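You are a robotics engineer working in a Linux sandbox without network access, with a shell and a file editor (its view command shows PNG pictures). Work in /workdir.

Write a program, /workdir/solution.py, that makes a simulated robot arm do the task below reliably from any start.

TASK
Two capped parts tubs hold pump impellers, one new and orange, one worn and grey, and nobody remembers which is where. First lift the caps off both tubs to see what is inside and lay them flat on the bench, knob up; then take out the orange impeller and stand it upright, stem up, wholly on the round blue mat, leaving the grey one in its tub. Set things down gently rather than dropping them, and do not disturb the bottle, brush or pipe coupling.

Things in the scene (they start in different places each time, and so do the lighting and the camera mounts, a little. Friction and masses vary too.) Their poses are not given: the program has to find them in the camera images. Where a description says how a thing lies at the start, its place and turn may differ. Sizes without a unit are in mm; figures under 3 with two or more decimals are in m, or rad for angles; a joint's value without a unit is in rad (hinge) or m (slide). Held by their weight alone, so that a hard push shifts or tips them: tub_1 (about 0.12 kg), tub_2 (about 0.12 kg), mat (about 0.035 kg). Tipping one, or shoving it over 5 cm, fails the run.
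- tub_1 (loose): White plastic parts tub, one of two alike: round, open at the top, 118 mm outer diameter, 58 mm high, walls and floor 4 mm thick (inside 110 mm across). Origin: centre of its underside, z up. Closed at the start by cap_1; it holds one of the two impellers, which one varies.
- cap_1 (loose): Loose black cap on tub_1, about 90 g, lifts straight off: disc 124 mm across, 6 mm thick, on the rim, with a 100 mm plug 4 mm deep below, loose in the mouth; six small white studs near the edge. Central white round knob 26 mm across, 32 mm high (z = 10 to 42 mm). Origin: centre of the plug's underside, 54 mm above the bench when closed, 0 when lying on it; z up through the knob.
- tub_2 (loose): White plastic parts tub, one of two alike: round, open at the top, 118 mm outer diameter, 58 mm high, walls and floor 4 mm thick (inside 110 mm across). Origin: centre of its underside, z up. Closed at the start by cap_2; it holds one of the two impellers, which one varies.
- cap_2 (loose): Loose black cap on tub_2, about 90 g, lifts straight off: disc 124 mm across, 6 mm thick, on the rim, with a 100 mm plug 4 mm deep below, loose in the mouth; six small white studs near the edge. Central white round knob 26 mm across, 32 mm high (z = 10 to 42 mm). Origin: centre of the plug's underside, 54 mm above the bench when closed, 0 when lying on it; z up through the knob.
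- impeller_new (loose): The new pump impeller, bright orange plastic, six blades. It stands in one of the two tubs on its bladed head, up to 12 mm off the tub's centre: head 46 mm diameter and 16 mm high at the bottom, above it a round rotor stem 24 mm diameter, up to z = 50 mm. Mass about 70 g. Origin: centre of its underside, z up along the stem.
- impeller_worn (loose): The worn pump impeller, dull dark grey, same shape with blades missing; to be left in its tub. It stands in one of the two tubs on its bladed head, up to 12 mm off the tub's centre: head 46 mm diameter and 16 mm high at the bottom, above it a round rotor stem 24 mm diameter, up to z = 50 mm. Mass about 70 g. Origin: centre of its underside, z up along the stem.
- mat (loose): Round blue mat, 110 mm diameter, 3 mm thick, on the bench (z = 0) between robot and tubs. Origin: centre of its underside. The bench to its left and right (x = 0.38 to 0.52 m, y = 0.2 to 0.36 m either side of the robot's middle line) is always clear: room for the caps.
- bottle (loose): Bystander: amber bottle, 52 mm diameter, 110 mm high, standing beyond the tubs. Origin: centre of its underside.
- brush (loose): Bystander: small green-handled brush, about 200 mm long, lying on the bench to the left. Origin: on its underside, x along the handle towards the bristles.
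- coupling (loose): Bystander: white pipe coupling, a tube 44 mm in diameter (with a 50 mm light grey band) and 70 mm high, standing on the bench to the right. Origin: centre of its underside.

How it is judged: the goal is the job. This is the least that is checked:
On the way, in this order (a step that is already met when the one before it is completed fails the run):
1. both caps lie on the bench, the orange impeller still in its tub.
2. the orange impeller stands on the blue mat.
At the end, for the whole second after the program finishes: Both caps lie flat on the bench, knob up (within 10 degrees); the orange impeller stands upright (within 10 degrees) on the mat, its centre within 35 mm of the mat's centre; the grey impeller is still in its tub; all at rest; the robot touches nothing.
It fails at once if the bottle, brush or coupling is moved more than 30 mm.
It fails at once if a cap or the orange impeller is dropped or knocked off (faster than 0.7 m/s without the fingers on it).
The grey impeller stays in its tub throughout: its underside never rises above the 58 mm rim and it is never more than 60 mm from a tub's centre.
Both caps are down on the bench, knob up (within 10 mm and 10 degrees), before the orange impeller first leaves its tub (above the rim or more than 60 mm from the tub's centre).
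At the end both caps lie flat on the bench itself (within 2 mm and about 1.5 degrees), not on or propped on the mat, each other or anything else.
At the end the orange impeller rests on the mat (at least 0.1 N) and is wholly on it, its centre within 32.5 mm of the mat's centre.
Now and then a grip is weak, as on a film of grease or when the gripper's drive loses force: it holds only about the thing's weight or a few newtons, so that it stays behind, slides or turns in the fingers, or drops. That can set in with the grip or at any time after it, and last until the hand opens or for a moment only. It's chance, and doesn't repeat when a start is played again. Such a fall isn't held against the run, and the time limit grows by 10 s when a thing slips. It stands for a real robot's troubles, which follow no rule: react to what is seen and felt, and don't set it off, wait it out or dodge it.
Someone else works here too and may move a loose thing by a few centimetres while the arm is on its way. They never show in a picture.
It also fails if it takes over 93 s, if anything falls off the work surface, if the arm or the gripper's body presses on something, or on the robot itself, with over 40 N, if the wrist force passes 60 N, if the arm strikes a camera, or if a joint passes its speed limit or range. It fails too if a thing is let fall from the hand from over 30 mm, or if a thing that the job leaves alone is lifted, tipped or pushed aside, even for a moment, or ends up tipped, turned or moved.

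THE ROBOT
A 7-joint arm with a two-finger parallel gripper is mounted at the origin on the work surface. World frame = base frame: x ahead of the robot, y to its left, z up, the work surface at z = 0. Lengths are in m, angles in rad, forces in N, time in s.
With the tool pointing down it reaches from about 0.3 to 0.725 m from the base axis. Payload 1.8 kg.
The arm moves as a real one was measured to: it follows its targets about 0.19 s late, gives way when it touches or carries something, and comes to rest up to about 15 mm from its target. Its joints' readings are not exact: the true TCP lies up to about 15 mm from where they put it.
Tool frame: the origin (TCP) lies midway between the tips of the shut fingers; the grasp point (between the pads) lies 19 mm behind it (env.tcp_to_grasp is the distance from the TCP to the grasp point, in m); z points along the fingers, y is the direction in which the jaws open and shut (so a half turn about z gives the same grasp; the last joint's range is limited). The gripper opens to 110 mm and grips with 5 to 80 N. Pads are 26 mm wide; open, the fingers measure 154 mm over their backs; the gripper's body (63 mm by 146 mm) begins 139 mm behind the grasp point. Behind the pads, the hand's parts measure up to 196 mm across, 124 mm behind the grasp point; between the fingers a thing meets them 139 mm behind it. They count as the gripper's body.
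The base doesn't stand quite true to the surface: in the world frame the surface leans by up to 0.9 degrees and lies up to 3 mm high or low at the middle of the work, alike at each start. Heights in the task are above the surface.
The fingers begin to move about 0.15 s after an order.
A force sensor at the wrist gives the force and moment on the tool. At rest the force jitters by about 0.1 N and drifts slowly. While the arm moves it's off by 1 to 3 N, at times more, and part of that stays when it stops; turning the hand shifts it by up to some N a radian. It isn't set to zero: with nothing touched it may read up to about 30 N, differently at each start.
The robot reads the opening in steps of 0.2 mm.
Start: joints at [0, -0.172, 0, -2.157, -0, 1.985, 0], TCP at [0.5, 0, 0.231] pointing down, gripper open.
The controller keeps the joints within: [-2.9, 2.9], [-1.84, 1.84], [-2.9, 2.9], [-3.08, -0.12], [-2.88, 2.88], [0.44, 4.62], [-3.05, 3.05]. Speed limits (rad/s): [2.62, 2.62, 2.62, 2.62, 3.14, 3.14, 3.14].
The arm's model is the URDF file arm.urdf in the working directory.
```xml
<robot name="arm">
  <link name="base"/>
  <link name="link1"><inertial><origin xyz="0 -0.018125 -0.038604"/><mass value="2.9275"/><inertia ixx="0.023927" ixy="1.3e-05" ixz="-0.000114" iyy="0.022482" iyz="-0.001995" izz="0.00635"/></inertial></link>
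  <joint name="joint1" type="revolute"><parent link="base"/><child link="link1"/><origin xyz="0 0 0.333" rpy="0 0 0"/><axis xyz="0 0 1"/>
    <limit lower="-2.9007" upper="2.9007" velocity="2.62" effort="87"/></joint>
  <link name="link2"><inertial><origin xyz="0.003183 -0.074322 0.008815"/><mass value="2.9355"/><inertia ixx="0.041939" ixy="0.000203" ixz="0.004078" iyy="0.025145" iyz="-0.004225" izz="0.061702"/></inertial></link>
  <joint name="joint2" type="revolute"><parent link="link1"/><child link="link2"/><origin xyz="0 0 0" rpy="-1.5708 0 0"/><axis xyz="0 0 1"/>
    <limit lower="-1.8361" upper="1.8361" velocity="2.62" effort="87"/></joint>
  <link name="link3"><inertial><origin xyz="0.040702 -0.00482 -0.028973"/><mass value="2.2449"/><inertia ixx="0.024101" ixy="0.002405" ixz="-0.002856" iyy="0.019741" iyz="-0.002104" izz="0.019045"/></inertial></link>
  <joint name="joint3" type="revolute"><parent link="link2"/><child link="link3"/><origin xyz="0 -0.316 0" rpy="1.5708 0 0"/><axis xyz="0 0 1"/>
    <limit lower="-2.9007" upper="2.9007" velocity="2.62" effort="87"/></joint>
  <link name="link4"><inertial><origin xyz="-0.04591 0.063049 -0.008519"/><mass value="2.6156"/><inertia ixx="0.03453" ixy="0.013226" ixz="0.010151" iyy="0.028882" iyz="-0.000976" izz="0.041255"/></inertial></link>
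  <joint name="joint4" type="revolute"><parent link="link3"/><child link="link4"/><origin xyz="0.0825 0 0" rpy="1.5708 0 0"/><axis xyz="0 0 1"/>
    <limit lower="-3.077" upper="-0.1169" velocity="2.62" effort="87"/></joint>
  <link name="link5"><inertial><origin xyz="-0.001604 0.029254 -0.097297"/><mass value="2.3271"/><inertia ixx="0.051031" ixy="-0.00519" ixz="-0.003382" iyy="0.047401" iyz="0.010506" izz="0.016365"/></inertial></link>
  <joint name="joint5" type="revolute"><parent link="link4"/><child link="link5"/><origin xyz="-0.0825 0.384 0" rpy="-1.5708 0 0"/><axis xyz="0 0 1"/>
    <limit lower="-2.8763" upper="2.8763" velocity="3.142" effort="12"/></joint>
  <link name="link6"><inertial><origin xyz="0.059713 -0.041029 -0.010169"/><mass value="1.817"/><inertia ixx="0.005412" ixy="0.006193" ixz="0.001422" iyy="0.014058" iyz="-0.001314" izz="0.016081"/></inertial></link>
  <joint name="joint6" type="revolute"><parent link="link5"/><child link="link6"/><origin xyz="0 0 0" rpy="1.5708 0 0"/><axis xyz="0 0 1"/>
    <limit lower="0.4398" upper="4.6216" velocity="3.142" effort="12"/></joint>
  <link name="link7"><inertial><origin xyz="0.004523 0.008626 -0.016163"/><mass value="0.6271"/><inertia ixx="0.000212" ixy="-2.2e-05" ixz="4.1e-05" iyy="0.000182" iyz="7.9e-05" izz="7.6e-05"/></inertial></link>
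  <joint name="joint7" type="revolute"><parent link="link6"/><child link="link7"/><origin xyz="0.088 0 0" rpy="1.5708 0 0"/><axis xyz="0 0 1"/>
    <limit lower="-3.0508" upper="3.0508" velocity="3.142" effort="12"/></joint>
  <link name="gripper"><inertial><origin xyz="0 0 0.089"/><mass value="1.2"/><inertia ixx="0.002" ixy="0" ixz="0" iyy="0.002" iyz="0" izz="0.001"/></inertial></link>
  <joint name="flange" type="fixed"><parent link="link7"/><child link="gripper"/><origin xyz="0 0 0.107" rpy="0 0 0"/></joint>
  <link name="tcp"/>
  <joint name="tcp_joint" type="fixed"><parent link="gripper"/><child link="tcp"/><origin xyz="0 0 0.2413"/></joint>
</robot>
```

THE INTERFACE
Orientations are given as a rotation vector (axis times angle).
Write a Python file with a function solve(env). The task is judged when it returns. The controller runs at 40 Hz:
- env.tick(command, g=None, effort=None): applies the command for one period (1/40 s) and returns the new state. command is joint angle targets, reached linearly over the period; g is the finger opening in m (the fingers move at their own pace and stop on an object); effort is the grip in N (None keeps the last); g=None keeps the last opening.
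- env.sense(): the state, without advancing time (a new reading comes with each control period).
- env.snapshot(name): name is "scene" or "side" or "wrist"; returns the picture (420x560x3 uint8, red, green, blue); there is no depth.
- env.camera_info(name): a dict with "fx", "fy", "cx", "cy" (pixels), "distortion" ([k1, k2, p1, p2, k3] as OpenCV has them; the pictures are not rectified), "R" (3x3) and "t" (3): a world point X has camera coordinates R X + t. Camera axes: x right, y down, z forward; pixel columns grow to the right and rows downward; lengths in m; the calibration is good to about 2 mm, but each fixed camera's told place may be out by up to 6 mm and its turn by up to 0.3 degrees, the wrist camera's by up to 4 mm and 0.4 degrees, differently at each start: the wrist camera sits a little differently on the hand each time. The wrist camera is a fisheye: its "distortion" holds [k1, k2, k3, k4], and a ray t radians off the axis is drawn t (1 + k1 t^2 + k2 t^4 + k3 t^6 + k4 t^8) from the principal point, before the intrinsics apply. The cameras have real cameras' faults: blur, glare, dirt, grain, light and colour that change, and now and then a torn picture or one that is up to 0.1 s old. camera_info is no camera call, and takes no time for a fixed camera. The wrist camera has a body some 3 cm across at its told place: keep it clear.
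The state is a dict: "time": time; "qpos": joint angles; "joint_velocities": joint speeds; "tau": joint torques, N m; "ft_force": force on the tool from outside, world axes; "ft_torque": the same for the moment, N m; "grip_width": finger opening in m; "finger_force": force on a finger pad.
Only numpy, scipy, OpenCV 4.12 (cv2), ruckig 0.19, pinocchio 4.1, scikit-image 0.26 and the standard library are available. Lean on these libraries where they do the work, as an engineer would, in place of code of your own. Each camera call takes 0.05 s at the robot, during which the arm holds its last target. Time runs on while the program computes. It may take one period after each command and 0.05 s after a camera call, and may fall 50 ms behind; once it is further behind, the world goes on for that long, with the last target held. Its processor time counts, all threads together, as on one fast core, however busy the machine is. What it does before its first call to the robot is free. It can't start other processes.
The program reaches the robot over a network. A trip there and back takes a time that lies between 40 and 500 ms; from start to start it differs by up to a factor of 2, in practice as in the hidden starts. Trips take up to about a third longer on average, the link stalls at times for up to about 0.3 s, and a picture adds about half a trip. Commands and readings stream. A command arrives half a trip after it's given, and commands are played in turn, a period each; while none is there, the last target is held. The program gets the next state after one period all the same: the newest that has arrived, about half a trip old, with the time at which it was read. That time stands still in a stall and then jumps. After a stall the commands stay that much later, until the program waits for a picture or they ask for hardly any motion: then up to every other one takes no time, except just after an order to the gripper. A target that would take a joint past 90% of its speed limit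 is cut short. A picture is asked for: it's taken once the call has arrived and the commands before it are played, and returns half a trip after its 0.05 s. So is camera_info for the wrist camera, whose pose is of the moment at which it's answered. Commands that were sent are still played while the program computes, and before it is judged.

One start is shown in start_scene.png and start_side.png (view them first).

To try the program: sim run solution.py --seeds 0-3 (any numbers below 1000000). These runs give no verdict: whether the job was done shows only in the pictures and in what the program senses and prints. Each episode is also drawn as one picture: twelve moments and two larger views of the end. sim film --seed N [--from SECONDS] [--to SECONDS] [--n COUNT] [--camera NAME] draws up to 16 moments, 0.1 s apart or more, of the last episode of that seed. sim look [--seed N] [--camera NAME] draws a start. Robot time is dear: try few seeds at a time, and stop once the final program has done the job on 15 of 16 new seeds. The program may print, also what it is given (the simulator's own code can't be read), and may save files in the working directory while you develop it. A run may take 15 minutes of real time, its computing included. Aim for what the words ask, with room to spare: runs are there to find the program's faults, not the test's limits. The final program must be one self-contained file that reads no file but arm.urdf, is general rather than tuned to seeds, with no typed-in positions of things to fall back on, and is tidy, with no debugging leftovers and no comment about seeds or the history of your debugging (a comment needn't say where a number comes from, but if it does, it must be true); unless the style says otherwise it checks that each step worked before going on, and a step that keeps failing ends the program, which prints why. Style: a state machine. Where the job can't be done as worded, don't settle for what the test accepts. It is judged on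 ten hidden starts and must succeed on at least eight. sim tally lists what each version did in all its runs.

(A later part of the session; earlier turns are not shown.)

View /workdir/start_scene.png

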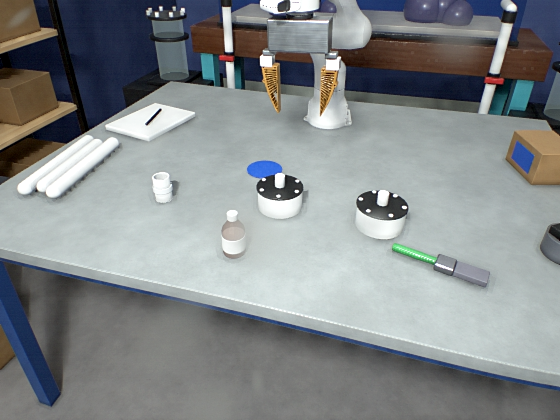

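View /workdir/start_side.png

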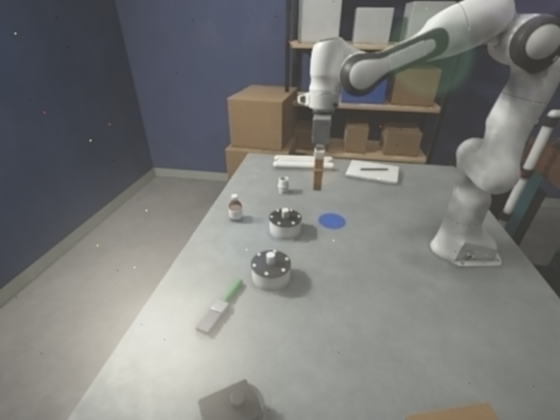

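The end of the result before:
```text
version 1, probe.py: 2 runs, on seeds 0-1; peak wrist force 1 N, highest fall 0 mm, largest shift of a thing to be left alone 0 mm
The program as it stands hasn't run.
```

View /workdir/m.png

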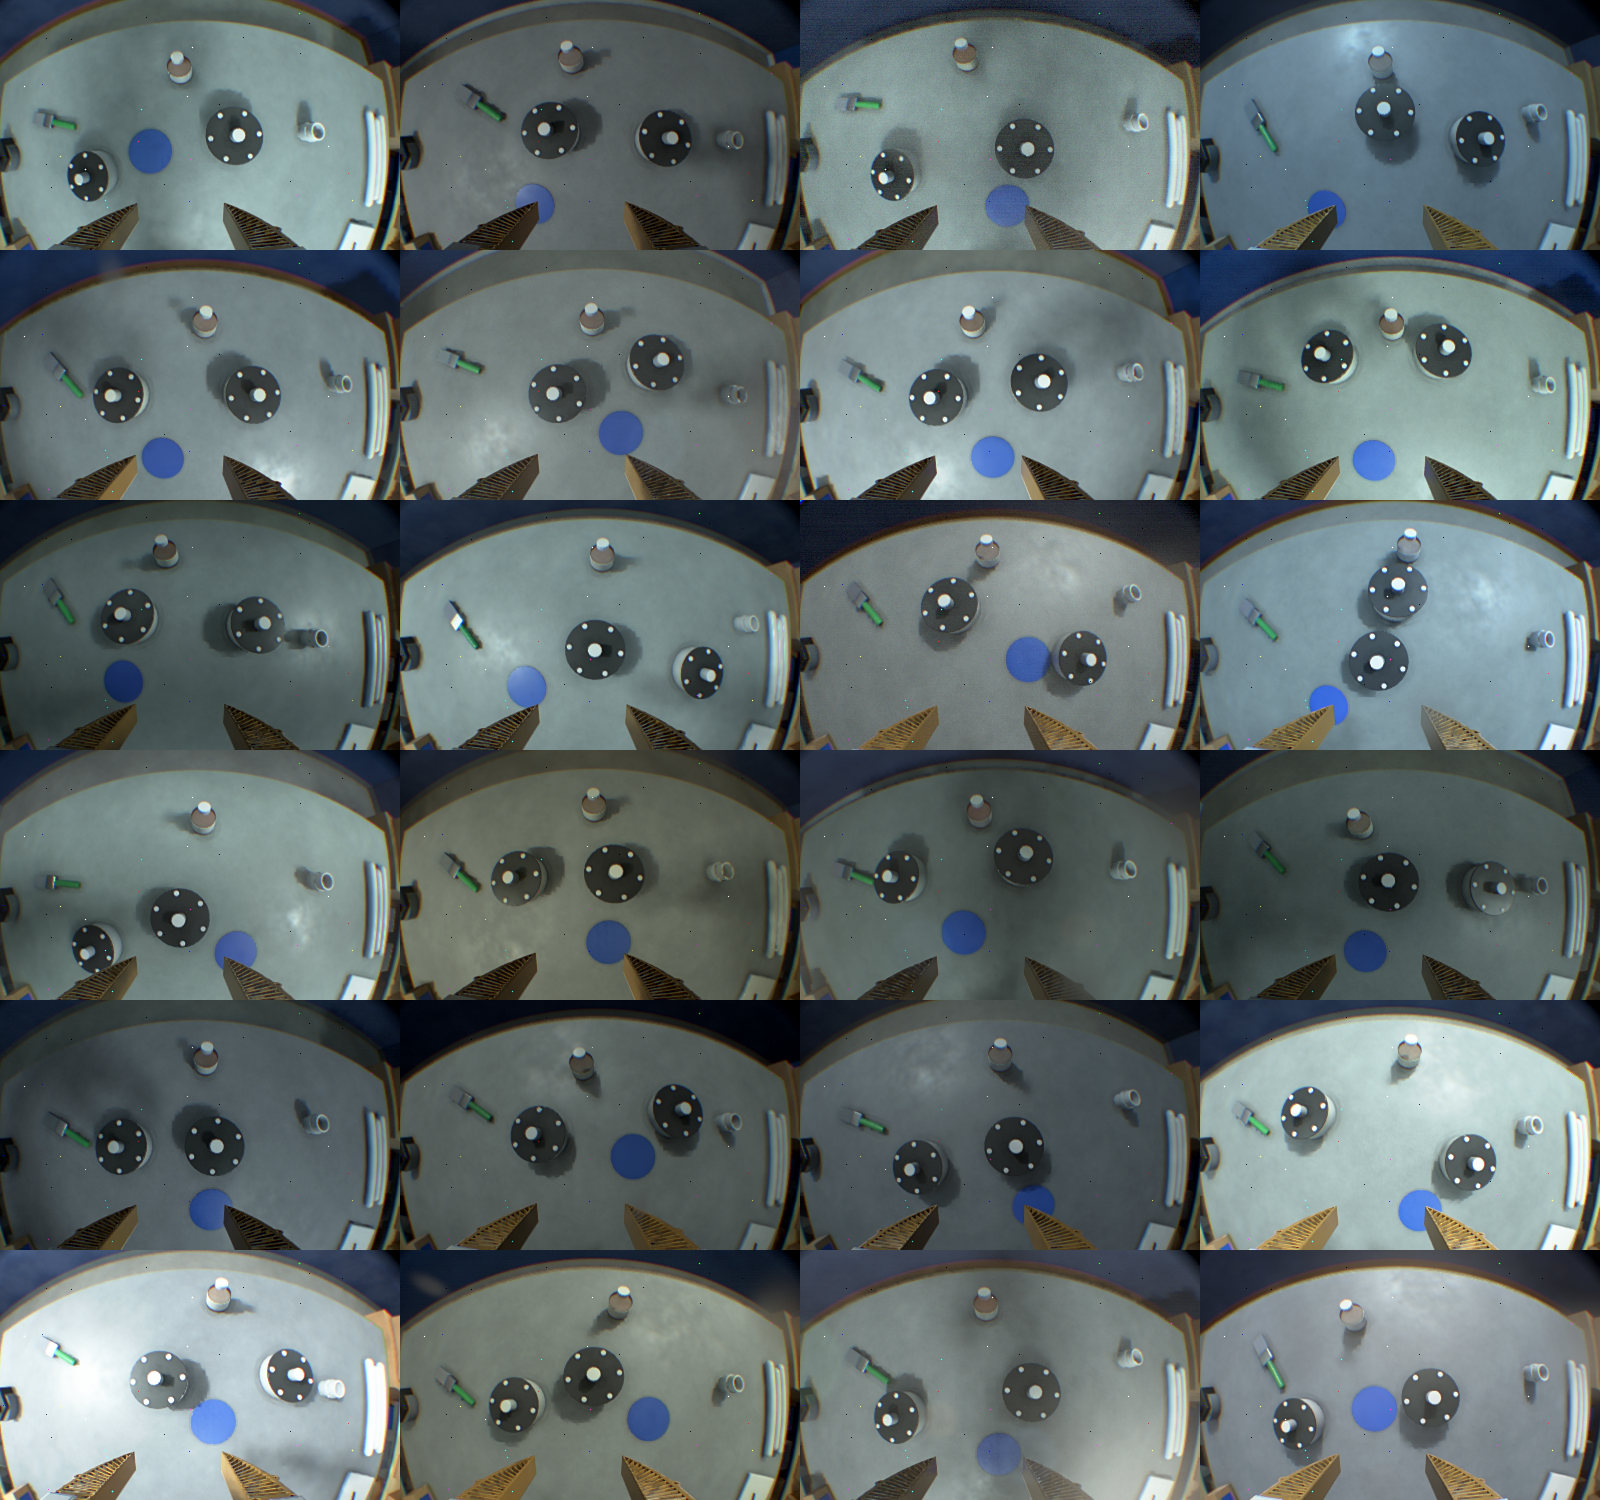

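```bash
cd /workdir; cat > probe2.py <<'E'
import numpy as np, pinocchio as pin, pickle, time
model=pin.buildModelFromUrdf('arm.urdf'); data=model.createData(); fid=model.getFrameId('tcp')
def fk(q):
    pin.framesForwardKinematics(model,data,np.asarray(q,float)); return data.oMf[fid].copy()
Q0=np.array([0,-0.172,0,-2.157,0,1.985,0])
def ik(p,R,q):
    q=q.copy()
    for _ in range(30):
        M=fk(q); e=np.r_[p-M.translation,pin.log3(R@M.rotation.T)]
        J=pin.computeFrameJacobian(model,data,q,fid,pin.LOCAL_WORLD_ALIGNED)
        q+=np.linalg.pinv(J)@e
        if np.abs(e).max()<1e-6:break
    return q
def solve(env):
    log=[];shots=[]
    R0=fk(Q0).rotation
    st={'q':Q0.copy(),'p':fk(Q0).translation.copy()}
    def tick(q,g=None):
        s=env.tick(q,g); log.append((q.copy(),s)); return s
    def shot(g):
        for i in range(20): s=tick(st['q'],g)
        im=env.snapshot('wrist'); ci=env.camera_info('wrist'); shots.append(('wrist',im,ci,env.sense(),st['q'].copy()))
    def move(p,T):
        p=np.array(p); p0=st['p']; n=int(T*40)
        for i in range(1,n+1):
            u=i/n; u=u**3*(10-15*u+6*u*u)
            st['q']=ik(p0+(p-p0)*u,R0,st['q']); tick(st['q'])
        st['p']=p
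    def wiggle(T):
        A=np.array([.08,.06,.08,.07,.12,.1,.15]); w=2*np.pi/T*np.array([2,3,3,2,2,3,2]); sg=np.array([1,-1,-1,1,1,1,1])
        for i in range(int(T*40)):
            t=i/40; tick(st['q']+sg*A*np.sin(w*t)*min(1,t,T-t))
    move([0.45,0,0.26],0.8); wiggle(9)
    move([0.66,0.0,0.26],1.5); wiggle(9)
    move([0.68,-0.08,0.15],1.5); shot(0.11); shot(0.06)
    move([0.68,-0.08,0.125],.8); shot(0.06); shot(0.11)
    move([0.67,0.165,0.125],1.5); shot(0.11);shot(0.07)
    pickle.dump((log,shots),open(f'd/p2.pkl','wb'))
E
sim run probe2.py --seeds 1
cat > a4.py <<'E'
import pickle,cv2,numpy as np, pinocchio as pin
from probe import *
from scipy.signal import savgol_filter
np.set_printoptions(precision=3,suppress=True,linewidth=160)
log,shots=pickle.load(open('d/p2.pkl','rb'))
cv2.imwrite('m.png',np.vstack([np.hstack([s[1][...,::-1] for s in shots[i:i+3]]) for i in (0,3)]))
t=np.array([s['time'] for _,s in log]); _,ix=np.unique(t,return_index=True)
T=np.arange(t[0],22,.025)
g=lambda k:np.array([np.interp(T,t[ix],np.array([log[i][1][k][j] for i in ix])) for j in range(7)]).T
q,v,tau=g('qpos'),g('joint_velocities'),g('tau'); a=savgol_filter(v,7,2,deriv=1,delta=.025,axis=0)
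r=tau-np.array([pin.rnea(model,data,*x).copy() for x in zip(q,v,a)])
for name,sel in (('near',T<10),('far',T>12)):
  for j in range(7):
    m=sel&(abs(v[:,j])>.008); A=np.c_[np.sign(v[m,j]),v[m,j],np.ones(m.sum()),a[m,j]]
    c=np.linalg.lstsq(A,r[m,j],rcond=None)[0]; print(name,j,c,np.std(A@c-r[m,j]).round(3),tau[sel,j].mean().round(1))
print(log[0][1]['tau']-pin.computeGeneralizedGravity(model,data,log[0][1]['qpos']))
C=np.array([c for c,_ in log])
for d in np.arange(0,.4,.025):
    tc=np.arange(len(C))*.025+d; qc=np.array([np.interp(T,tc,C[:,j]) for j in range(7)]).T
    res=[]
    for i in range(len(T)):
        J=pin.computeFrameJacobian(model,data,q[i],model.getFrameId('gripper'),pin.LOCAL_WORLD_ALIGNED)
        K=J.T@np.diag([400]*3+[15]*3)@J+np.diag([40,30,50,25,35,25,10]); D=J.T@np.diag([37]*3+[2]*3)@J+np.diag([4,6,5,5,3,2,1])
        res.append(tau[i]-pin.computeGeneralizedGravity(model,data,q[i])-K@(qc[i]-q[i])+D@v[i])
    res=np.array(res); print(round(d,3),res[:200].std(0),res[:200].mean(0))
E
python3 a4.py
```

View /workdir/m.png

```text
seed 1: ran (32.85 s)
  peaks (forces smoothed over 0.04 s; joint_speed as a share of its limit): {'wrist_N': 1.42, 'joint_speed': 0.35}
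seed 1 drawn, picture: /workdir/pics/film_3_1.png
1 run
near 0 [0.711 0.282 0.421 0.17 ] 0.04 0.4
near 1 [ 0.886  0.572 -0.587  0.218] 0.081 -22.4
near 2 [0.642 0.459 0.608 0.203] 0.034 0.3
near 3 [ 0.911 -0.104  0.723  0.055] 0.081 25.8
near 4 [ 0.909 -0.12   0.19   0.024] 0.021 0.9
near 5 [0.632 0.029 0.046 0.002] 0.035 2.7
near 6 [ 0.4    0.005 -0.001  0.047] 0.009 0.0
far 0 [0.69  1.214 0.791 0.203] 0.083 0.7
far 1 [ 1.226  1.989 -1.006  0.29 ] 0.126 -45.2
far 2 [0.647 0.819 0.796 0.115] 0.065 1.0
far 3 [ 0.862  1.008  0.72  -0.098] 0.113 25.7
far 4 [0.879 0.162 0.215 0.012] 0.029 1.1
far 5 [ 0.649 -0.049  0.028  0.005] 0.055 2.8
far 6 [ 0.397 -0.001 -0.001  0.043] 0.012 -0.0
[ 0.352  0.076  0.401  0.025  0.068 -0.024  0.044]
0.0 [3.029 4.196 3.934 3.741 1.68  2.121 0.795] [ 0.852  1.057  0.969 -0.057  0.341 -0.048  0.063]
0.025 [2.731 3.798 3.55  3.377 1.519 1.921 0.719] [ 0.814  0.976  0.926 -0.054  0.32  -0.051  0.062]
0.05 [2.435 3.396 3.167 3.011 1.359 1.719 0.644] [ 0.773  0.893  0.881 -0.051  0.298 -0.053  0.06 ]
0.075 [2.14  2.991 2.785 2.642 1.199 1.516 0.568] [ 0.728  0.81   0.832 -0.047  0.275 -0.055  0.059]
0.1 [1.847 2.583 2.403 2.27  1.039 1.311 0.491] [ 0.681  0.725  0.781 -0.043  0.251 -0.057  0.057]
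0.125 [1.556 2.173 2.022 1.896 0.879 1.105 0.415] [ 0.632  0.639  0.726 -0.039  0.226 -0.058  0.055]
0.15 [1.267 1.762 1.642 1.521 0.72  0.899 0.338] [ 0.58   0.552  0.669 -0.034  0.201 -0.058  0.052]
0.175 [0.98  1.351 1.264 1.144 0.561 0.692 0.262] [ 0.525  0.464  0.608 -0.03   0.174 -0.059  0.05 ]
0.2 [0.696 0.945 0.889 0.769 0.403 0.486 0.186] [ 0.467  0.375  0.546 -0.025  0.147 -0.059  0.047]
0.225 [0.417 0.554 0.521 0.401 0.247 0.284 0.112] [ 0.408  0.285  0.48  -0.021  0.119 -0.058  0.044]
0.25 [0.162 0.268 0.194 0.141 0.099 0.112 0.051] [ 0.346  0.195  0.413 -0.017  0.09  -0.058  0.041]
0.275 [0.193 0.432 0.293 0.412 0.089 0.181 0.068] [ 0.282  0.104  0.343 -0.013  0.06  -0.057  0.037]
0.3 [0.452 0.806 0.642 0.78  0.234 0.375 0.137] [ 0.216  0.012  0.272 -0.009  0.03  -0.057  0.033]
0.325 [0.723 1.206 1.006 1.155 0.387 0.579 0.211] [ 0.148 -0.079  0.198 -0.005 -0.001 -0.056  0.029]
0.35 [0.995 1.61  1.372 1.53  0.54  0.785 0.286] [ 0.079 -0.172  0.123 -0.002 -0.033 -0.056  0.024]
0.375 [1.266 2.015 1.736 1.903 0.692 0.99  0.361] [ 0.007 -0.264  0.046  0.    -0.065 -0.055  0.02 ]
```

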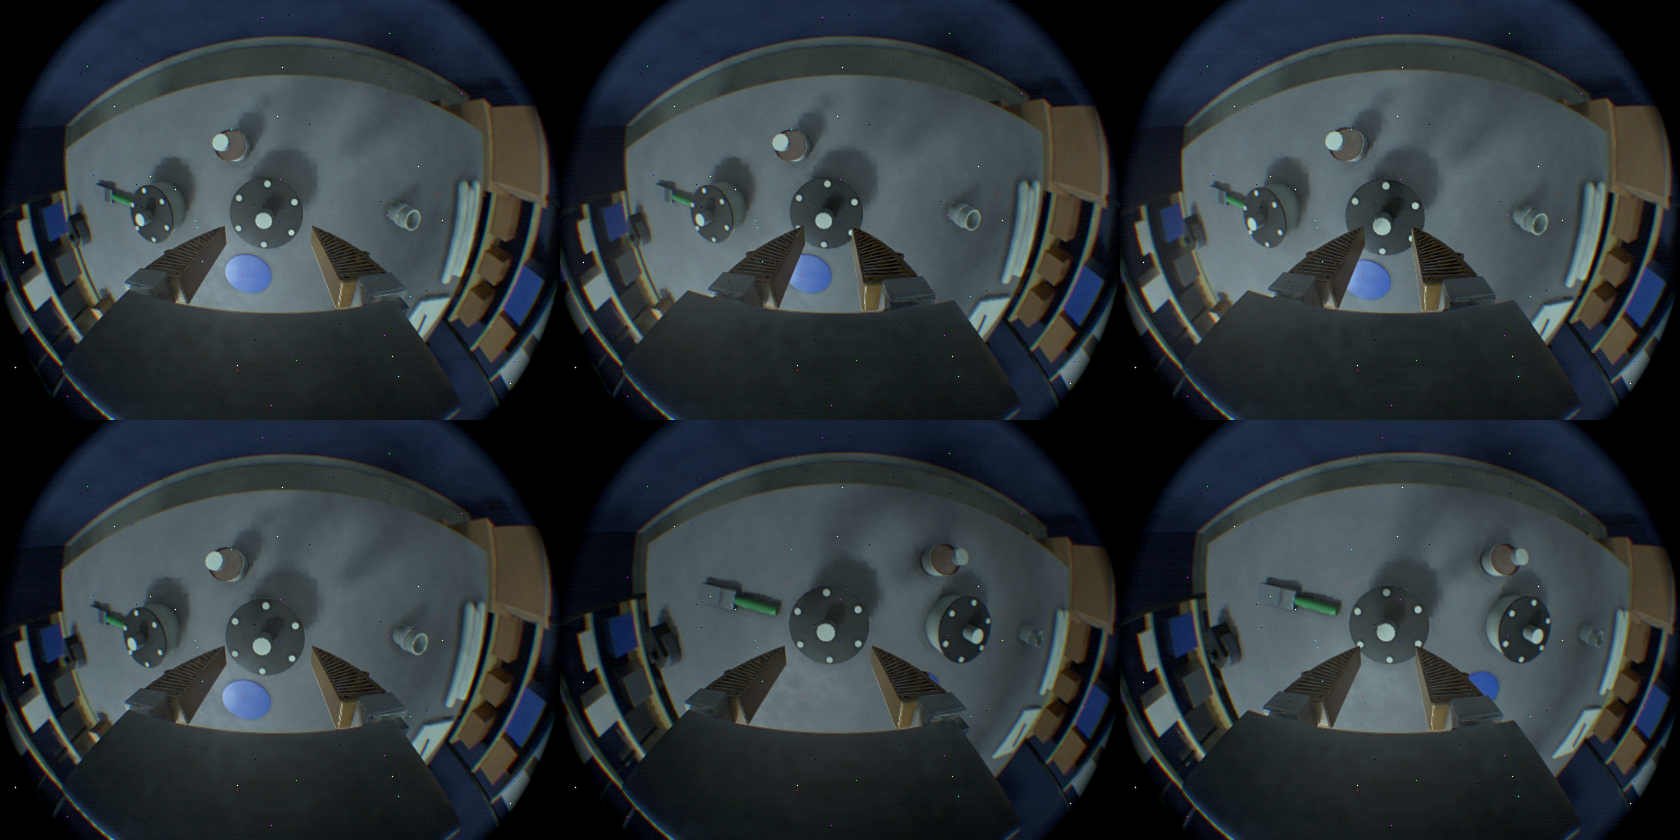

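```bash
cd /workdir; cat > p_head.py <<'E'
"""Uncap two parts tubs and stand the orange impeller on the blue mat.

Everything is measured with the wrist camera, and measured again from close by just
before the fingers go in, so that the arm's joint errors cancel and a thing that was
moved meanwhile is followed. The job itself is the state machine in class Job.
Lengths are in m, angles in rad, forces in N.
"""
from dataclasses import dataclass, field
from itertools import combinations

import cv2
import numpy as np
import pinocchio as pin
import ruckig
from scipy.optimize import least_squares, minimize
from scipy.spatial import cKDTree
from scipy.spatial.transform import Rotation

DT = 1 / 40
UP = np.array([0.0, 0.0, 1.0])

TUB_RADIUS, TUB_HEIGHT, TUB_FLOOR = 0.059, 0.058, 0.004
CAP_RADIUS, CAP_FACE, CAP_SEAT = 0.062, 0.010, 0.054
KNOB_RADIUS, KNOB_TOP = 0.013, 0.042
STUD_CIRCLE, STUD_TOP = 0.053, 0.013
HEAD_RADIUS, HEAD_TOP = 0.023, 0.016
STEM_RADIUS, STEM_TOP = 0.012, 0.050
MAT_RADIUS, MAT_TOP = 0.055, 0.003

E
cat > p_vis.py <<'E'

# ---------------------------------------------------------------- seeing

@dataclass
class Pose:
    """Origin and axis of a round thing."""
    origin: np.ndarray
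    axis: np.ndarray = field(default_factory=UP.copy)

    @property
    def xy(self):
        return self.origin[:2]

    @property
    def tilt(self):
        return float(np.arccos(np.clip(self.axis[2], -1, 1)))

    def at(self, height):
        return self.origin + height * self.axis


def distance(a, b):
    return float(np.linalg.norm(np.subtract(a, b)))


def ring(radius, height, count):
    angles = np.arange(count) * 2 * np.pi / count
    return np.c_[radius * np.cos(angles), radius * np.sin(angles), np.full(count, height)]


class View:
    """A wrist picture, with the camera's pose and the pixels that the hand leaves free."""

    def __init__(self, image, info, camera, tool, opening):
        self.image = cv2.medianBlur(image, 3)
        self.matrix = np.array([[info["fx"], 0, info["cx"]], [0, info["fy"], info["cy"]], [0, 0, 1]])
        self.distortion = np.asarray(info["distortion"], float)
        self.camera = camera
        self.eye = camera.translation.copy()
        self.free = np.full(image.shape[:2], 255, np.uint8)
        half = opening / 2
        finger = np.array([(x, half + y, z) for x in (-0.016, 0.016) for y, z in
                           ((-0.003, 0.003), (0.004, 0.003), (0.022, -0.05), (0.034, -0.11),
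                            (0.045, -0.16), (-0.003, -0.16))])
        body = np.array([(x, y, -0.155) for x in (-0.03, 0.034) for y in np.linspace(-0.1, 0.1, 9)])
        for part in (finger, finger * [1, -1, 1], body):
            pixels = self.project(part @ tool.rotation.T + tool.translation)
            cv2.fillConvexPoly(self.free, cv2.convexHull(np.round(pixels).astype(np.int32)), 0)

    def project(self, points):
        local = (points - self.eye) @ self.camera.rotation
        pixels, _ = cv2.fisheye.projectPoints(local[:, None], np.zeros(3), np.zeros(3),
                                              self.matrix, self.distortion)
        return pixels[:, 0]

    def onto(self, points, height):
        """Where the lines of sight through the points meet a level plane."""
        rays = points - self.eye
        return self.eye[:2] + rays[..., :2] * ((height - self.eye[2]) / rays[..., 2:])


class Plan:
    """A view redrawn to scale on a level plane: columns run along x, rows along y."""

    def __init__(self, view, centre, half_size, height, step):
        self.view, self.height, self.step = view, height, step
        half_size = np.broadcast_to(half_size, 2)
        self.corner = np.asarray(centre) - half_size
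        size = tuple(int(n) for n in 2 * half_size / step)
        rays = np.c_[[step, 0, 0], [0, step, 0], np.r_[self.corner, height] - view.eye]
        maps = cv2.fisheye.initUndistortRectifyMap(
            view.matrix, view.distortion, np.linalg.inv(view.camera.rotation.T @ rays),
            np.eye(3), size, cv2.CV_32FC1)
        self.image = cv2.remap(view.image, *maps, cv2.INTER_CUBIC).astype(np.float32)
        self.free = cv2.remap(view.free, *maps, cv2.INTER_NEAREST) > 0

    def metres(self, pixels):
        return self.corner + self.step * np.asarray(pixels, float)

    def pixels(self, points):
        return (self.view.onto(points, self.height) - self.corner) / self.step

    def balanced(self):
        """Colours scaled so that the bench is a neutral 1."""
        return self.image / np.maximum(np.median(self.image[self.free][::7], axis=0), 5)


def bright_spots(plan, limit=70):
    """Places and strengths of the stud-sized bright spots in a plan."""
    grey = plan.image[..., 1]
    sigma = 0.0033 / plan.step
    smooth = cv2.GaussianBlur(grey, (0, 0), sigma)
    xx, yy = cv2.Sobel(smooth, -1, 2, 0, scale=0.25), cv2.Sobel(smooth, -1, 0, 2, scale=0.25)
    xy = cv2.Sobel(smooth, -1, 1, 1, scale=0.25)
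    strength = (-(xx + yy) / 2 - np.hypot((xx - yy) / 2, xy)) * sigma ** 2 / (smooth + 10)
    peak = (strength == cv2.dilate(strength, np.ones((7, 7)))) & (strength > 0.006) & plan.free
    rows, cols = np.nonzero(peak[1:-1, 1:-1])
    best = np.argsort(-strength[rows + 1, cols + 1])[:limit]
    rows, cols = rows[best] + 1, cols[best] + 1

    def vertex(before, middle, after):
        return 0.5 * (before - after) / np.minimum(before - 2 * middle + after, -1e-9)

    middle = strength[rows, cols]
    u = cols + vertex(strength[rows, cols - 1], middle, strength[rows, cols + 1])
    v = rows + vertex(strength[rows - 1, cols], middle, strength[rows + 1, cols])
    return plan.metres(np.c_[u, v]), middle


def hexagons(spots, strengths):
    """Sets of spots on a possibly slanted hexagon, best first; -1 marks a missing corner."""
    tree = cKDTree(spots)
    found = {}
    for b, near in enumerate(tree.query_ball_point(spots, 1.45 * STUD_CIRCLE)):
        for a, c in combinations([i for i in near if distance(spots[i], spots[b]) > 0.025], 2):
            one, two = spots[a] - spots[b], spots[c] - spots[b]
            if not -0.85 < one @ two / np.sqrt((one @ one) * (two @ two)) < 0.15:
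                continue
            three = spots[[a, b, c]]
            gaps, index = tree.query(np.r_[three, 2 * (spots[b] + one + two) - three])
            index[gaps > 0.012] = -1
            members = frozenset(index[index >= 0])
            if len(members) >= 5:
                found[members] = (np.sqrt(strengths[list(members)]).sum(), index)
    return [index for _, index in sorted(found.values(), key=lambda item: -item[0])]


def fit_cap(plan, spots, index):
    """The pose of the cap whose studs are these spots, or None if no cap fits them."""
    view, seen = plan.view, spots[index[index >= 0]]
    model = ring(STUD_CIRCLE, STUD_TOP, 6)
    first, second = seen[1] - seen[0], seen[2] - seen[0]
    if first[0] * second[1] < first[1] * second[0]:
        model = model * [1, -1, 1]
    model = model[index >= 0]
    rays = np.c_[seen, np.full(len(seen), plan.height)] - view.eye
    local = rays @ view.camera.rotation
    _, turns, shifts, _ = cv2.solvePnPGeneric(model, local[:, :2] / local[:, 2:], np.eye(3), None,
                                              flags=cv2.SOLVEPNP_IPPE)

    def misfit(x):
        turn = Rotation.from_rotvec(x[3:] if len(x) == 6 else x[3] * UP)
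        return (view.onto(turn.apply(model) + x[:3], plan.height) - seen).ravel()

    def fit(start):
        result = least_squares(misfit, start, x_scale="jac", method="lm", max_nfev=60)
        return np.sqrt(np.mean(result.fun ** 2)), result.x

    starts = [np.r_[view.camera.act(shift.ravel()),
                    pin.log3(view.camera.rotation @ pin.exp3(turn.ravel()))]
              for turn, shift in zip(turns, shifts)]
    starts = [x for x in starts if np.all(np.isfinite(x))]
    if not starts:
        return None
    flattest = max(starts, key=lambda x: pin.exp3(x[3:])[2, 2])
    level_error, x = fit(np.r_[flattest[:3], flattest[5]])
    pose, error = Pose(x[:3]), level_error
    if level_error > 0.0007:
        free_error, x = min(map(fit, starts), key=lambda item: item[0])
        if free_error < 0.5 * level_error:
            pose, error = Pose(x[:3], pin.exp3(x[3:])[:, 2].copy()), free_error
    if error > 0.0015 or not -0.03 < pose.origin[2] < 0.2 or pose.tilt > 1.2:
        return None

    def brightness(points):
        pixels = plan.pixels(points).astype(np.float32)[None]
        return np.median(cv2.remap(plan.image[..., 1], pixels, None, cv2.INTER_LINEAR,
                                   borderMode=cv2.BORDER_REPLICATE))

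    across = Rotation.align_vectors(pose.axis, UP)[0]
    knob = brightness(pose.origin + across.apply(ring(0.005, KNOB_TOP, 6)))
    face = brightness(pose.origin + across.apply(ring(0.038, CAP_FACE, 16)))
    return pose if knob > 1.04 * face else None


def find_caps(view, centre, half_size, height):
    """All caps in an area, by their rings of studs; height is a guess at their origins'."""
    plan = Plan(view, centre, half_size, height + STUD_TOP, 0.0015)
    spots, strengths = bright_spots(plan)
    if len(spots) < 5:
        return []
    caps, used = [], set()
    for index in hexagons(spots, strengths)[:12]:
        members = set(index[index >= 0])
        pose = None if members & used else fit_cap(plan, spots, index)
        if pose:
            caps.append(pose)
            used |= members
    return caps


def find_mat(view, centre, half_size, bench):
    """The mat's pose from the circle round its blue, which may be partly hidden."""
    plan = Plan(view, centre, half_size, bench + MAT_TOP, 0.002)
    colour = cv2.GaussianBlur(plan.balanced(), (0, 0), 1)
    blueness = (colour[..., 2] - colour[..., :2].mean(axis=2)) * plan.free
    blue = (blueness > max(0.12, 0.35 * cv2.blur(blueness, (9, 9)).max())).astype(np.uint8)
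    blue = cv2.morphologyEx(blue, cv2.MORPH_OPEN, np.ones((3, 3)))
    span = int(2 * MAT_RADIUS / plan.step)
    disc = cv2.getStructuringElement(cv2.MORPH_ELLIPSE, (span, span)).astype(np.float32)
    cover = cv2.filter2D(blue.astype(np.float32), -1, disc / disc.sum(), borderType=cv2.BORDER_CONSTANT)
    _, share, _, peak = cv2.minMaxLoc(cover)
    if share < 0.3:
        return None
    points = np.argwhere(blue)[:, ::-1]
    points = points[np.linalg.norm(points - peak, axis=1) < 0.7 * span]
    middle, radius = cv2.minEnclosingCircle(points.astype(np.float32))
    if abs(radius * plan.step - MAT_RADIUS) > 0.007:
        return None
    return Pose(np.r_[plan.metres(middle), bench])
E
cat > t1.py <<'E'
exec(open('p_head.py').read()+open('p_vis.py').read())
import pickle,glob,time
from probe import fk,Q0
np.set_printoptions(precision=4,suppress=True,linewidth=160)
def mk(im,ci,q,w):
    R=np.array(ci['R']); return View(im,ci,pin.SE3(R.T,-R.T@ci['t']),fk(q),w)
shots=[]
for f in sorted(glob.glob('d/probe*'))+['d/p2.pkl']: shots+=[s for s in pickle.load(open(f,'rb'))[1] if s[0]=='wrist']
V=[(f'p{i}',mk(im,ci,s['qpos'],s['grip_width'])) for i,(n,im,ci,s,q) in enumerate(shots)]
V+=[(f's{i}',mk(np.ascontiguousarray(cv2.imread(f'looks/w{i}.png')[...,::-1]),shots[0][2],Q0,.11)) for i in range(4,28)]
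for n,v in V:
    t=time.process_time(); c=find_caps(v,(.55,0),(.27,.42),.054); t1=time.process_time(); m=find_mat(v,(.5,0),(.22,.3),0)
    print(n,round(t1-t,2),round(time.process_time()-t1,2),[(k.origin,round(k.tilt,2)) for k in c],m and m.xy)
cv2.imwrite('m.png',np.hstack([(v.image*(0.5+0.5*(v.free[...,None]>0)))[...,::-1] for n,v in (V[0],V[1],V[14])]))
E
python3 t1.py | sed 's/array//g'
```

View /workdir/m.png

```text
p0 0.23 0.02 [] [ 0.4787 -0.1502]
p1 0.14 0.01 [(([0.5588, 0.2452, 0.0398]), 0.0)] [ 0.4793 -0.1502]
p2 0.07 0.01 [(([ 0.6923, -0.1782,  0.0647]), 0.0), (([0.56  , 0.2415, 0.0494]), 0.0)] [ 0.4805 -0.1514]
p3 0.05 0.01 [(([ 0.6866, -0.178 ,  0.0567]), 0.0), (([0.5512, 0.2567, 0.0344]), 0.0)] [ 0.4753 -0.1463]
p4 0.08 0.01 [(([ 0.684 , -0.1712,  0.0528]), 0.04)] [ 0.472  -0.1421]
p5 0.07 0.01 [(([ 0.6839, -0.1684,  0.0569]), 0.04)] [ 0.473 -0.139]
p6 0.08 0.01 [(([ 0.6825, -0.0753,  0.0568]), 0.0), (([0.6838, 0.1734, 0.0458]), 0.02)] [ 0.5193 -0.0231]
p7 0.13 0.01 [(([ 0.6827, -0.0753,  0.0563]), 0.0)] [ 0.5193 -0.0231]
p8 0.06 0.01 [(([0.6847, 0.1745, 0.0514]), 0.0), (([ 0.6844, -0.0726,  0.0619]), 0.0)] [ 0.5209 -0.0221]
p9 0.08 0.01 [(([ 0.6786, -0.071 ,  0.0532]), 0.0), (([0.6789, 0.1821, 0.0404]), 0.0)] [ 0.5162 -0.0211]
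p10 0.19 0.01 [] [ 0.5108 -0.0205]
p11 0.17 0.01 [] [ 0.5111 -0.015 ]
p12 0.15 0.01 [(([ 0.6763, -0.0741,  0.0544]), 0.0)] None
p13 0.23 0.01 [] None
p14 0.18 0.01 [(([ 0.6845, -0.0608, -0.0075]), 0.58)] None
p15 0.14 0.01 [(([ 0.6766, -0.0731,  0.0555]), 0.0)] None
p16 0.06 0.01 [(([0.6823, 0.1723, 0.0518]), 0.0), (([ 0.6811, -0.0786,  0.0582]), 0.04)] None
p17 0.08 0.01 [(([ 0.6811, -0.0788,  0.058 ]), 0.04)] None
s4 0.19 0.01 [(([ 0.6088, -0.1088,  0.0528]), 0.0)] [0.574  0.0837]
s5 0.05 0.01 [(([ 0.608 , -0.1789,  0.0591]), 0.0), (([0.6211, 0.0757, 0.0454]), 0.0)] [0.4396 0.1301]
s6 0.09 0.01 [(([ 0.5804, -0.0864,  0.0573]), 0.0), (([0.5244, 0.2272, 0.0387]), 0.0)] [ 0.4353 -0.0581]
s7 0.07 0.01 [(([ 0.6108, -0.2162,  0.0632]), 0.0), (([ 0.6587, -0.0026,  0.0528]), 0.0)] [0.4228 0.1553]
s8 0.11 0.01 [(([ 0.5916, -0.1499,  0.061 ]), 0.0)] [0.4288 0.0562]
s9 0.05 0.01 [(([ 0.6647, -0.1576,  0.0621]), 0.0), (([0.591 , 0.0572, 0.0496]), 0.0)] [ 0.4948 -0.0912]
s10 0.09 0.01 [(([ 0.6167, -0.1185,  0.0554]), 0.0), (([0.5845, 0.1061, 0.0452]), 0.04)] [ 0.4316 -0.0208]
s11 0.08 0.01 [(([0.6822, 0.1299, 0.0397]), 0.0), (([ 0.6895, -0.1295,  0.0577]), 0.0)] [0.4223 0.0283]
s12 0.05 0.01 [(([0.6566, 0.125 , 0.0493]), 0.0), (([ 0.6362, -0.1601,  0.0631]), 0.0)] [0.5001 0.1572]
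s13 0.04 0.01 [(([ 0.577 , -0.0238,  0.0553]), 0.0), (([ 0.5359, -0.2798,  0.0666]), 0.0)] [0.4849 0.1497]
s14 0.06 0.01 [(([0.6789, 0.0753, 0.0496]), 0.0), (([ 0.5668, -0.2249,  0.0613]), 0.0)] [ 0.5539 -0.1077]
s15 0.1 0.01 [(([0.5531, 0.0108, 0.0522]), 0.0), (([ 0.7087, -0.0302,  0.0558]), 0.0)] [0.4356 0.1483]
s16 0.05 0.01 [(([0.5377, 0.0079, 0.0515]), 0.0), (([0.4617, 0.235 , 0.0342]), 0.0)] [ 0.4444 -0.1329]
s17 0.05 0.01 [(([ 0.6329, -0.0636,  0.0573]), 0.0), (([0.631 , 0.1548, 0.0449]), 0.0)] [ 0.471  -0.0599]
s18 0.06 0.01 [(([ 0.6716, -0.0833,  0.0605]), 0.0), (([0.6403, 0.2092, 0.0415]), 0.0)] [0.495 0.052]
s19 0.07 0.01 [(([ 0.6149, -0.0109,  0.052 ]), 0.0), (([ 0.614, -0.246,  0.069]), 0.0)] [0.4471 0.0486]
s20 0.16 0.01 [(([ 0.5851, -0.0654,  0.0559]), 0.0)] [ 0.4247 -0.0675]
s21 0.13 0.01 [(([0.6141, 0.102 , 0.0451]), 0.0)] [ 0.5612 -0.1199]
s22 0.06 0.01 [(([ 0.5847, -0.0644,  0.0531]), 0.0), (([0.5412, 0.1563, 0.0391]), 0.0)] [ 0.4352 -0.127 ]
s23 0.09 0.01 [(([0.6723, 0.1844, 0.0457]), 0.05), (([ 0.5553, -0.193 ,  0.0628]), 0.0)] [ 0.4223 -0.0914]
s24 0.05 0.01 [(([ 0.6447, -0.2444,  0.0588]), 0.0), (([0.6216, 0.0545, 0.0475]), 0.0)] [ 0.5225 -0.0707]
s25 0.13 0.01 [(([ 0.6272, -0.0213,  0.0543]), 0.0), (([0.5297, 0.1749, 0.003 ]), 1.19)] [ 0.5316 -0.162 ]
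s26 0.17 0.01 [(([ 0.5941, -0.1013,  0.0578]), 0.0)] [ 0.4396 -0.0364]
s27 0.05 0.01 [(([0.527 , 0.2231, 0.0327]), 0.0), (([ 0.5836, -0.0999,  0.056 ]), 0.0)] [0.5546 0.0237]
[ WARN:0@6.311] global loadsave.cpp:1063 imwrite_ Unsupported depth image for selected encoder is fallbacked to CV_8U.
```

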